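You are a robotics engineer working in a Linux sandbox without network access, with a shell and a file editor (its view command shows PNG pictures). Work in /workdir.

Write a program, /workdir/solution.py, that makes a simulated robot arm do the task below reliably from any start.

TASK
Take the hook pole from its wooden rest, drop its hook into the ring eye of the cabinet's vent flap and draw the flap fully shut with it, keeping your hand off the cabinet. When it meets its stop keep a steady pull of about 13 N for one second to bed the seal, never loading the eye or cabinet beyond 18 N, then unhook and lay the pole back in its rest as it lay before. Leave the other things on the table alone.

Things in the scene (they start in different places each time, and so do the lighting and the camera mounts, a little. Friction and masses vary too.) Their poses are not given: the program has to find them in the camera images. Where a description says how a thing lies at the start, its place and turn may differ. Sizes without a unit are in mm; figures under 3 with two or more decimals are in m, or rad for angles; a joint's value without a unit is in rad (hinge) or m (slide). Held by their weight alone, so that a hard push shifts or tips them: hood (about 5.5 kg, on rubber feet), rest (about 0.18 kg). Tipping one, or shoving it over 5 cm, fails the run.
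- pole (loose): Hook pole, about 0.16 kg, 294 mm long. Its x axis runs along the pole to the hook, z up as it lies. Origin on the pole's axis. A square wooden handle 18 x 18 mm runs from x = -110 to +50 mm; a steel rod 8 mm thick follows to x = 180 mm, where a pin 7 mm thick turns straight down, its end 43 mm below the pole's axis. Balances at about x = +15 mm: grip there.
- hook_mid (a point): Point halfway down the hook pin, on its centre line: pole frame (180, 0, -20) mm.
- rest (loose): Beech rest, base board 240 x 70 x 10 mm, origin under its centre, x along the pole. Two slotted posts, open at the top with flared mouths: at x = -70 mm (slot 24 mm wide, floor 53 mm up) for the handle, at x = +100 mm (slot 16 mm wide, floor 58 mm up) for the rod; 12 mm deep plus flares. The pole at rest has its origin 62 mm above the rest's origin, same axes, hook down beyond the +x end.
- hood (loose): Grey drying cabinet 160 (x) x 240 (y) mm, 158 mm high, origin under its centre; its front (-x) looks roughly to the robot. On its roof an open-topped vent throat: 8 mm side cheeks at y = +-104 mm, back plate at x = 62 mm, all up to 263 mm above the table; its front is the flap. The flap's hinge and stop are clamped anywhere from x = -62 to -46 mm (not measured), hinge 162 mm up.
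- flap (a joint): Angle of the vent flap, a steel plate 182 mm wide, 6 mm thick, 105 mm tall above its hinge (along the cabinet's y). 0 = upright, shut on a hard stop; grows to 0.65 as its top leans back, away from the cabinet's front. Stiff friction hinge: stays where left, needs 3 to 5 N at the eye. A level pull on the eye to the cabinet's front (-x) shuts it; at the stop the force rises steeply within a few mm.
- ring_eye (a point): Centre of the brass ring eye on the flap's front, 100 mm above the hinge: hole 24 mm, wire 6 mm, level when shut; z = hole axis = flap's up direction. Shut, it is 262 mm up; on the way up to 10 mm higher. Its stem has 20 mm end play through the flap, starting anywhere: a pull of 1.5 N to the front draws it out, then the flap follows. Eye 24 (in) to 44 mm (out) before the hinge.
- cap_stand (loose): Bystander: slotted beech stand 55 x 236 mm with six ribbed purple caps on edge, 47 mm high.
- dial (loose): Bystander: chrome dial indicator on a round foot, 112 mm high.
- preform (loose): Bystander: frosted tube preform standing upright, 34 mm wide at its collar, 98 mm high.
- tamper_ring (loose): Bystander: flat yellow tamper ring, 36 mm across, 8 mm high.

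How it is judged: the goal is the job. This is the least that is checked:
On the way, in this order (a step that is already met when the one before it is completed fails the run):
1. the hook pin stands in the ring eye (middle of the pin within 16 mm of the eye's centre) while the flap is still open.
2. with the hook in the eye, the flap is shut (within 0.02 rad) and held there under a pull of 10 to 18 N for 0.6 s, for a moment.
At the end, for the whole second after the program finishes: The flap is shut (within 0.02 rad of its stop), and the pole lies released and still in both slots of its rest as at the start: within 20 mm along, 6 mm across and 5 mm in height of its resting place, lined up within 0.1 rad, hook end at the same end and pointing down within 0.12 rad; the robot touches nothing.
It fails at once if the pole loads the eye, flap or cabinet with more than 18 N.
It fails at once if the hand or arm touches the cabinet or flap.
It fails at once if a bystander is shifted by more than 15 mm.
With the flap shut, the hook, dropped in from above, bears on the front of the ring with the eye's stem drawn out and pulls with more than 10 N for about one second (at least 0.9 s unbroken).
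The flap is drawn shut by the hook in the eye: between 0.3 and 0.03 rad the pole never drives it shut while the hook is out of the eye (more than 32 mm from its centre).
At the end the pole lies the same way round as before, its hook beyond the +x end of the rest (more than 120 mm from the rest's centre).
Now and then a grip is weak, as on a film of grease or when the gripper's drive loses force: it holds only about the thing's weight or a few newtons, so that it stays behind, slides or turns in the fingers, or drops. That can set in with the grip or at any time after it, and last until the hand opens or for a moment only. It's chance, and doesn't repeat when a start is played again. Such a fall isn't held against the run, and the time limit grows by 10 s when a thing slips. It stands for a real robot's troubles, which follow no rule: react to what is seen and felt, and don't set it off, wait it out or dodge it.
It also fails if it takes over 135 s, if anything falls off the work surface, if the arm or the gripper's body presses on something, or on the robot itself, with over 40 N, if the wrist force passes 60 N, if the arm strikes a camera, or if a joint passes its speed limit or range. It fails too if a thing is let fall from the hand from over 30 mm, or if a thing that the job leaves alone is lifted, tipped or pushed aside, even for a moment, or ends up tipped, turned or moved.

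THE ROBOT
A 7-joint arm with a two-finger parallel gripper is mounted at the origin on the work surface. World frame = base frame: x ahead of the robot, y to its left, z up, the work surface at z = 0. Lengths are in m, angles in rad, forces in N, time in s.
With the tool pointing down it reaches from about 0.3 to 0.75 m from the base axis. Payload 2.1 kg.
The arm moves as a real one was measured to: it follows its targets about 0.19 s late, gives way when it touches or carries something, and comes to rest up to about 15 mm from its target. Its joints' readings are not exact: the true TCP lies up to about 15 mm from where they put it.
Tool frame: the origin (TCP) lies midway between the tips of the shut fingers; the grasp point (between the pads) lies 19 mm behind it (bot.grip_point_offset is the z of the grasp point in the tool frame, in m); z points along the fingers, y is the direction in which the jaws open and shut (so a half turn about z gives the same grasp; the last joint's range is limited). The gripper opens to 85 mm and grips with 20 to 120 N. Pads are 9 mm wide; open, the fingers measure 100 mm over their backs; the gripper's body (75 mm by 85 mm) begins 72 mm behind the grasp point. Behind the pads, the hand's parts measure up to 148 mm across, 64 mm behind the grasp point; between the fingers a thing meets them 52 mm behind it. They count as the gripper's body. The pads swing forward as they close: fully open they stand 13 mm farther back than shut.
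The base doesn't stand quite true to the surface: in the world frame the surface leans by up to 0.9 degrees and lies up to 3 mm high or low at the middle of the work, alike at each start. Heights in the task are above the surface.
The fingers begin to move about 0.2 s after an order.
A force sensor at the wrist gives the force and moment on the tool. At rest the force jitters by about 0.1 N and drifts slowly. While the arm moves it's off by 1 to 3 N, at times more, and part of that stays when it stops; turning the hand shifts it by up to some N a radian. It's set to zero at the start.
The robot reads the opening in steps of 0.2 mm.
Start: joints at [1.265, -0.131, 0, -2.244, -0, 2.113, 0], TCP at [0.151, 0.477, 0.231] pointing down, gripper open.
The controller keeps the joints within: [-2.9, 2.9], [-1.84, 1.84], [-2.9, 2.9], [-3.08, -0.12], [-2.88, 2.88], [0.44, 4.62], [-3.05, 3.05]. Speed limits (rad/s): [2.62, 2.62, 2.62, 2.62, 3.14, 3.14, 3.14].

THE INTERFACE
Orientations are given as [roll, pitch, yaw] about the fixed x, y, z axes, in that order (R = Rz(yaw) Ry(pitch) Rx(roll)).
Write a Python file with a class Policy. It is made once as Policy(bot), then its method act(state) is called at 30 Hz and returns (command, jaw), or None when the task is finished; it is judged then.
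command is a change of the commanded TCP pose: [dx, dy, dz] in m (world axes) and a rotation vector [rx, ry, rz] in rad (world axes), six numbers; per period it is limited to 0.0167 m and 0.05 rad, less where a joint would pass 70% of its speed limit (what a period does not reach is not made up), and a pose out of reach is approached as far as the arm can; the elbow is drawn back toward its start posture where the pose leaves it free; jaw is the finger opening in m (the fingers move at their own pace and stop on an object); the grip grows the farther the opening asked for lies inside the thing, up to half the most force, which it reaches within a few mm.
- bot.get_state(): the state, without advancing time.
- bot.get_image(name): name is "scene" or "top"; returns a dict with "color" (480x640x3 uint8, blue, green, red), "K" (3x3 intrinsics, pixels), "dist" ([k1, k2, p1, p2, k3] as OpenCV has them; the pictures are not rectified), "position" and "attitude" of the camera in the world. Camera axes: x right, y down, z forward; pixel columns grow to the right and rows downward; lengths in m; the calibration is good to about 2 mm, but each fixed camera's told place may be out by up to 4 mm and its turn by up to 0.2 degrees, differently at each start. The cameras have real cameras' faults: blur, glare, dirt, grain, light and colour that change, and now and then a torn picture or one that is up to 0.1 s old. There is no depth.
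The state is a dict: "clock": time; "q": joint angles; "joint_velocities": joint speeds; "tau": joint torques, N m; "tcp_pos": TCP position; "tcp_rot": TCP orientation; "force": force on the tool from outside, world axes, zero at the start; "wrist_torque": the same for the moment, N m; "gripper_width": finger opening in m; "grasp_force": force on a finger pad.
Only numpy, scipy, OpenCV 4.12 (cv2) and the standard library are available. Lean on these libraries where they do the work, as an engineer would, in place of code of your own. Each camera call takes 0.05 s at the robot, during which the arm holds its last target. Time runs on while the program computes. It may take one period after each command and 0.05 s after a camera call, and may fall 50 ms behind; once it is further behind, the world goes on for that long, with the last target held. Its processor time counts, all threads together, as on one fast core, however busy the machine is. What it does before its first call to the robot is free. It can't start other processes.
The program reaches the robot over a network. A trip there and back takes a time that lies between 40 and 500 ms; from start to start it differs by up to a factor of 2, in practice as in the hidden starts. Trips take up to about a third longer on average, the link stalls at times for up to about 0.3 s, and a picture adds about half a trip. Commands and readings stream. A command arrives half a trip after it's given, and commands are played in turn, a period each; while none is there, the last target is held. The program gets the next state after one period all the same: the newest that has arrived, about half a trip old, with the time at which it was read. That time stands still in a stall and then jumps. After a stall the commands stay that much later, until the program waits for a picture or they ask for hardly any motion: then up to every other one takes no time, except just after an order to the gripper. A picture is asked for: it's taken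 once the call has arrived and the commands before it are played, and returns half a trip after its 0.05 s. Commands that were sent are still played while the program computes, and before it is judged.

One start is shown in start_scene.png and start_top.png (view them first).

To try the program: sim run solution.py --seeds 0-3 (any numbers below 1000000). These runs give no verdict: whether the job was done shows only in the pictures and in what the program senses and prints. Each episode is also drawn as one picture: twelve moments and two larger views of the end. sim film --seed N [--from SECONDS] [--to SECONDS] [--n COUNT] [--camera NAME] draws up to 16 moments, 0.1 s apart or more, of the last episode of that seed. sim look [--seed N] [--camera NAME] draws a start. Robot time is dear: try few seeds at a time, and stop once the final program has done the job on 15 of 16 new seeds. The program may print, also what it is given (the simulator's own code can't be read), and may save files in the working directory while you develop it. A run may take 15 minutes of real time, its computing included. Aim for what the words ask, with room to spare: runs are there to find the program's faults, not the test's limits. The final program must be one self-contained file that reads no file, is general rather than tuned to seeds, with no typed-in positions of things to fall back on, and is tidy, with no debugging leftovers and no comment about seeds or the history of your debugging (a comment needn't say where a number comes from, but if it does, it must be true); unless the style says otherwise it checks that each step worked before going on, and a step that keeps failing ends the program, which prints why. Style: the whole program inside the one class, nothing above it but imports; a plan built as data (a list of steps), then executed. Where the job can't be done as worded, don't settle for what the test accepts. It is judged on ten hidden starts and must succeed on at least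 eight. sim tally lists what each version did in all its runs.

View /workdir/start_scene.png

View /workdir/start_top.png

```bash
cd /workdir; ls -la; sim --help; nproc; python3 -c "import sys,scipy,numpy;print(sys.version,scipy.__version__,numpy.__version__)"
```

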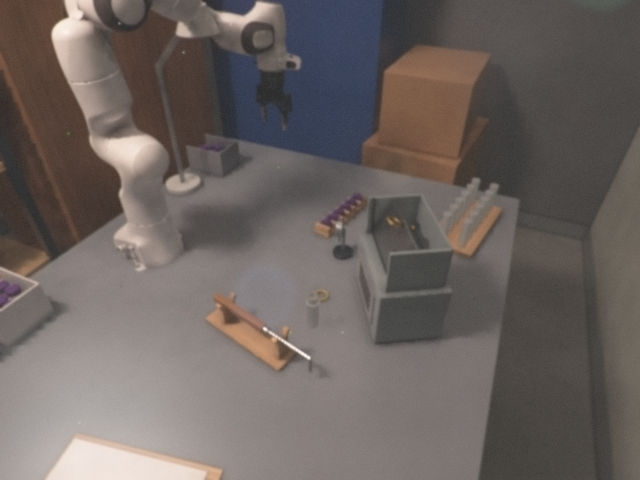

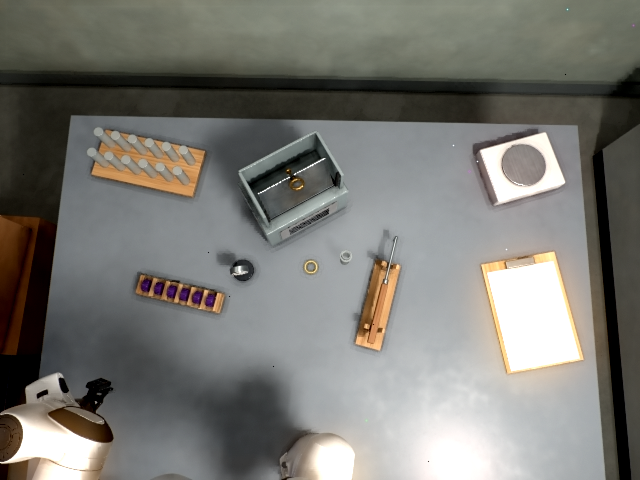

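```text
total 692
drwxr-xr-x  3 agent agent   4096 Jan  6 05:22 .
drwxr-xr-x 23 root  root    4096 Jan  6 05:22 ..
drwxr-xr-x  2 agent agent   4096 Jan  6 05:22 pics
-rw-r--r--  1 agent agent 373676 Jan  1  1970 start_scene.png
-rw-r--r--  1 agent agent 316442 Jan  1  1970 start_top.png
usage: sim [-h] {run,look,film,tally} ...

positional arguments:
  {run,look,film,tally}

options:
  -h, --help            show this help message and exit
4
3.13.15 (main, Aug  5 2026, 12:25:43) [GCC 15.3.0] 1.16.1 2.3.5
```

```bash
cd /workdir; for c in run look film tally; do sim $c --help; done; sim tally; sim look --seed 1; ls pics
```

```text
usage: sim run [-h] [--seeds SEEDS] [--film] program

positional arguments:
  program

options:
  -h, --help     show this help message and exit
  --seeds SEEDS
  --film
usage: sim look [-h] [--seed SEED] [--camera CAMERA]

options:
  -h, --help       show this help message and exit
  --seed SEED
  --camera CAMERA
usage: sim film [-h] [--seed SEED] [--from START] [--to STOP] [--n N]
                [--camera CAMERA]

options:
  -h, --help       show this help message and exit
  --seed SEED
  --from START
  --to STOP
  --n N
  --camera CAMERA
usage: sim tally [-h] [program]

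positional arguments:
  program

options:
  -h, --help  show this help message and exit
no runs yet
picture: /workdir/pics/look_1.png
look_1.png
```

View /workdir/pics/look_1.png

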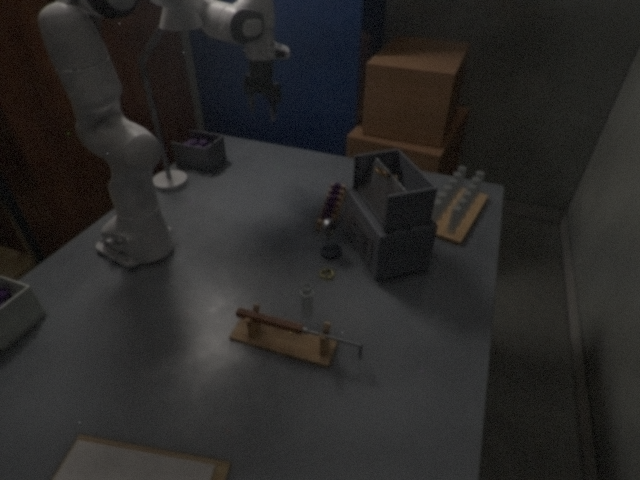

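```bash
cd /workdir; mkdir -p data; cat > cap.py <<'E'
import numpy as np, pickle, time, os
class Policy:
    def __init__(s,bot):
        s.bot=bot
    def act(s,st):
        out={'scene':[],'top':[],'st':st,'off':s.bot.grip_point_offset}
        ts=[]
        for i in range(5):
            for n in('scene','top'):
                out[n].append(s.bot.get_image(n)); ts.append(round(s.bot.get_state()['clock'],2))
        print(ts)
        k=len(os.listdir('/workdir/data'))
        pickle.dump(out,open('/workdir/data/cap_%d_%d.pk'%(k,os.getpid()),'wb'))
        if k==0:
            print(st,[a for a in dir(s.bot) if a[0]!='_'])
        for n in('scene','top'): print({a:np.round(b,4).tolist() for a,b in out[n][0].items() if a!='color'})
        return None
E
time sim run cap.py --seeds 0-1; ls data pics
```

```text
seed 0: ran (6.28 s)
  peaks (forces smoothed over 0.04 s; joint_speed as a share of its limit): {'wrist_N': 0.05, 'joint_speed': 0.0}
  printed:
    [0.33, 0.8, 1.32, 1.85, 2.35, 2.85, 3.37, 3.87, 4.37, 4.83]
    {'K': [[429.8, 0.0, 320.5], [0.0, 429.6, 239.9], [0.0, 0.0, 1.0]], 'dist': [-0.028, 0.0185, 0.0, 0.0, 0.0], 'position': [0.7885, -0.6995, 0.8315], 'attitude': [-2.291, -0.01, 0.3675]}
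    {'K': [[509.1, 0.0, 317.3], [0.0, 509.1, 246.6], [0.0, 0.0, 1.0]], 'dist': [-0.0003, 0.0, 0.0, 0.0, 0.0], 'position': [0.2644, 0.0059, 1.378], 'attitude': [-2.9251, 0.0023, -1.5938]}
seed 1: ran (5.21 s)
  peaks (forces smoothed over 0.04 s; joint_speed as a share of its limit): {'wrist_N': 0.05, 'joint_speed': 0.0}
  printed:
    [0.27, 0.65, 1.06, 1.43, 1.84, 2.23, 2.62, 3.01, 3.42, 3.8]
    {'clock': 0.0, 'q': array([ 1.26499948e+00, -1.31313872e-01,  8.26080580e-07, -2.24599996e+00,
            1.44642376e-06,  2.11237844e+00, -2.19461092e-06]), 'joint_velocities': array([-0.00065066, -0.00019946,  0.00099045,  0.00055248,  0.00042934,
            0.00064617,  0.00031901]), 'tau': array([  0.25935025, -26.68946842,   0.19639005,  23.32957761,
             0.69171802,   2.41452819,   0.03547484]), 'tcp_pos': array([0.15022655, 0.47585566, 0.23034106]), 'tcp_rot': array([-3.14159152e+00,  2.30765377e-03,  1.26500175e+00]), 'force': array([0., 0., 0.]), 'wrist_torque': array([ 0.00453561, -0.01037726,  0.00307022]), 'grasp_force': 0.0, 'gripper_width': 0.085376} ['Unreachable', 'get_image', 'get_state', 'grip_point_offset']
    {'K': [[429.8, 0.0, 320.5], [0.0, 429.6, 239.9], [0.0, 0.0, 1.0]], 'dist': [-0.028, 0.0185, 0.0, 0.0, 0.0], 'position': [0.7912, -0.7238, 0.7967], 'attitude': [-2.2466, -0.015, 0.363]}
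    {'K': [[509.1, 0.0, 317.3], [0.0, 509.1, 246.6], [0.0, 0.0, 1.0]], 'dist': [-0.0003, 0.0, 0.0, 0.0, 0.0], 'position': [0.2482, 0.0154, 1.4011], 'attitude': [-2.9191, 0.0074, -1.6101]}
2 run
data:
cap_0_943.pk
cap_1_942.pk

pics:
look_1.png

real	0m16.582s
user	0m0.040s
sys	0m0.022s
```

```bash
cd /workdir; sed -i 's/range(5)/range(4)/; s/if k==0:/if k<0:/' cap.py; sim run cap.py --seeds 2-13 > cap.log; grep -E "seed|position" cap.log | cut -c1-250 | sed "s/.*'position'/pos/"; cat > ren.py <<'E'
import pickle,glob,re,os,numpy as np,cv2
log=open('cap.log').read()
m={}
for blk in log.split('seed ')[1:]:
    s=int(blk.split(':')[0]); m[s]=eval(re.findall(r"'position': (\[.*?\])",blk)[0])
m[0]=[0.7885, -0.6995, 0.8315];m[1]=[0.7912, -0.7238, 0.7967]
for f in glob.glob('data/cap_*'):
    d=pickle.load(open(f,'rb'))
    s=min(m,key=lambda s:np.linalg.norm(np.array(m[s])-d['scene'][0]['position']))
    os.rename(f,'data/s%d.pk'%s)
print(d['off'])
for cam in('top','scene'):
  for j in range(2):
    ims=[]
    for s in range(j*6+1,j*6+7):
        d=pickle.load(open('data/s%d.pk'%s,'rb'))
        ims.append(d[cam][0]['color'])
    cv2.imwrite('pics/m_%s%d.png'%(cam,j),np.vstack([np.hstack(ims[:3]),np.hstack(ims[3:])]))
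E
python3 ren.py; ls data
```

View /workdir/pics/m_top0.png

View /workdir/pics/m_top1.png

View /workdir/pics/m_scene0.png

View /workdir/pics/m_scene1.png

```text
seed 2: ran (4.93 s)
pos: [0.808, -0.6936, 0.8186], 'attitude': [-2.2937, 0.0123, 0.3665]}
pos: [0.2577, 0.0328, 1.4058], 'attitude': [-2.9222, -0.002, -1.671]}
seed 3: ran (6.83 s)
pos: [0.8071, -0.7109, 0.8206], 'attitude': [-2.2862, -0.0059, 0.3751]}
pos: [0.272, 0.0167, 1.4051], 'attitude': [-2.9499, 0.0059, -1.5478]}
seed 4: ran (4.81 s)
pos: [0.804, -0.6853, 0.8189], 'attitude': [-2.2677, 0.0021, 0.3917]}
pos: [0.2503, 0.0033, 1.4031], 'attitude': [-2.9153, -0.0029, -1.4849]}
seed 5: ran (6.61 s)
pos: [0.7941, -0.7137, 0.8198], 'attitude': [-2.2708, -0.0255, 0.3615]}
pos: [0.2591, 0.0273, 1.3913], 'attitude': [-2.9293, 0.0041, -1.6716]}
seed 6: ran (4.48 s)
pos: [0.79, -0.7088, 0.8248], 'attitude': [-2.2703, -0.0139, 0.3632]}
pos: [0.2868, 0.0008, 1.3925], 'attitude': [-2.9409, -0.0008, -1.5612]}
seed 7: ran (5.64 s)
pos: [0.7817, -0.7166, 0.7948], 'attitude': [-2.2644, 0.0135, 0.3266]}
pos: [0.248, 0.0076, 1.3833], 'attitude': [-2.9138, -0.0075, -1.4687]}
seed 8: ran (6.75 s)
pos: [0.8197, -0.7022, 0.7944], 'attitude': [-2.2501, -0.0, 0.4094]}
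pos: [0.2786, 0.0254, 1.3961], 'attitude': [-2.9417, -0.0295, -1.5471]}
seed 9: ran (4.48 s)
pos: [0.7975, -0.6936, 0.8053], 'attitude': [-2.2535, -0.0137, 0.3562]}
pos: [0.2571, 0.0145, 1.4042], 'attitude': [-2.9181, 0.0055, -1.6147]}
seed 10: ran (4.64 s)
pos: [0.7922, -0.6964, 0.8164], 'attitude': [-2.2851, -0.0134, 0.3383]}
pos: [0.2847, 0.0097, 1.4096], 'attitude': [-2.9621, -0.0114, -1.5447]}
seed 11: ran (5.52 s)
pos: [0.7837, -0.6837, 0.818], 'attitude': [-2.2906, -0.0094, 0.3858]}
pos: [0.256, 0.0082, 1.4103], 'attitude': [-2.9259, 0.0004, -1.5142]}
seed 12: ran (6.87 s)
pos: [0.7948, -0.6956, 0.8299], 'attitude': [-2.2916, -0.0245, 0.3806]}
pos: [0.2677, 0.0245, 1.3928], 'attitude': [-2.9333, -0.016, -1.5661]}
seed 13: ran (5.44 s)
pos: [0.8146, -0.7015, 0.8213], 'attitude': [-2.2669, 0.0003, 0.3979]}
pos: [0.2831, 0.0124, 1.4055], 'attitude': [-2.9457, 0.0053, -1.5804]}
-0.0187
s0.pk
s1.pk
s10.pk
s11.pk
s12.pk
s13.pk
s2.pk
s3.pk
s4.pk
s5.pk
s6.pk
s7.pk
s8.pk
s9.pk
```

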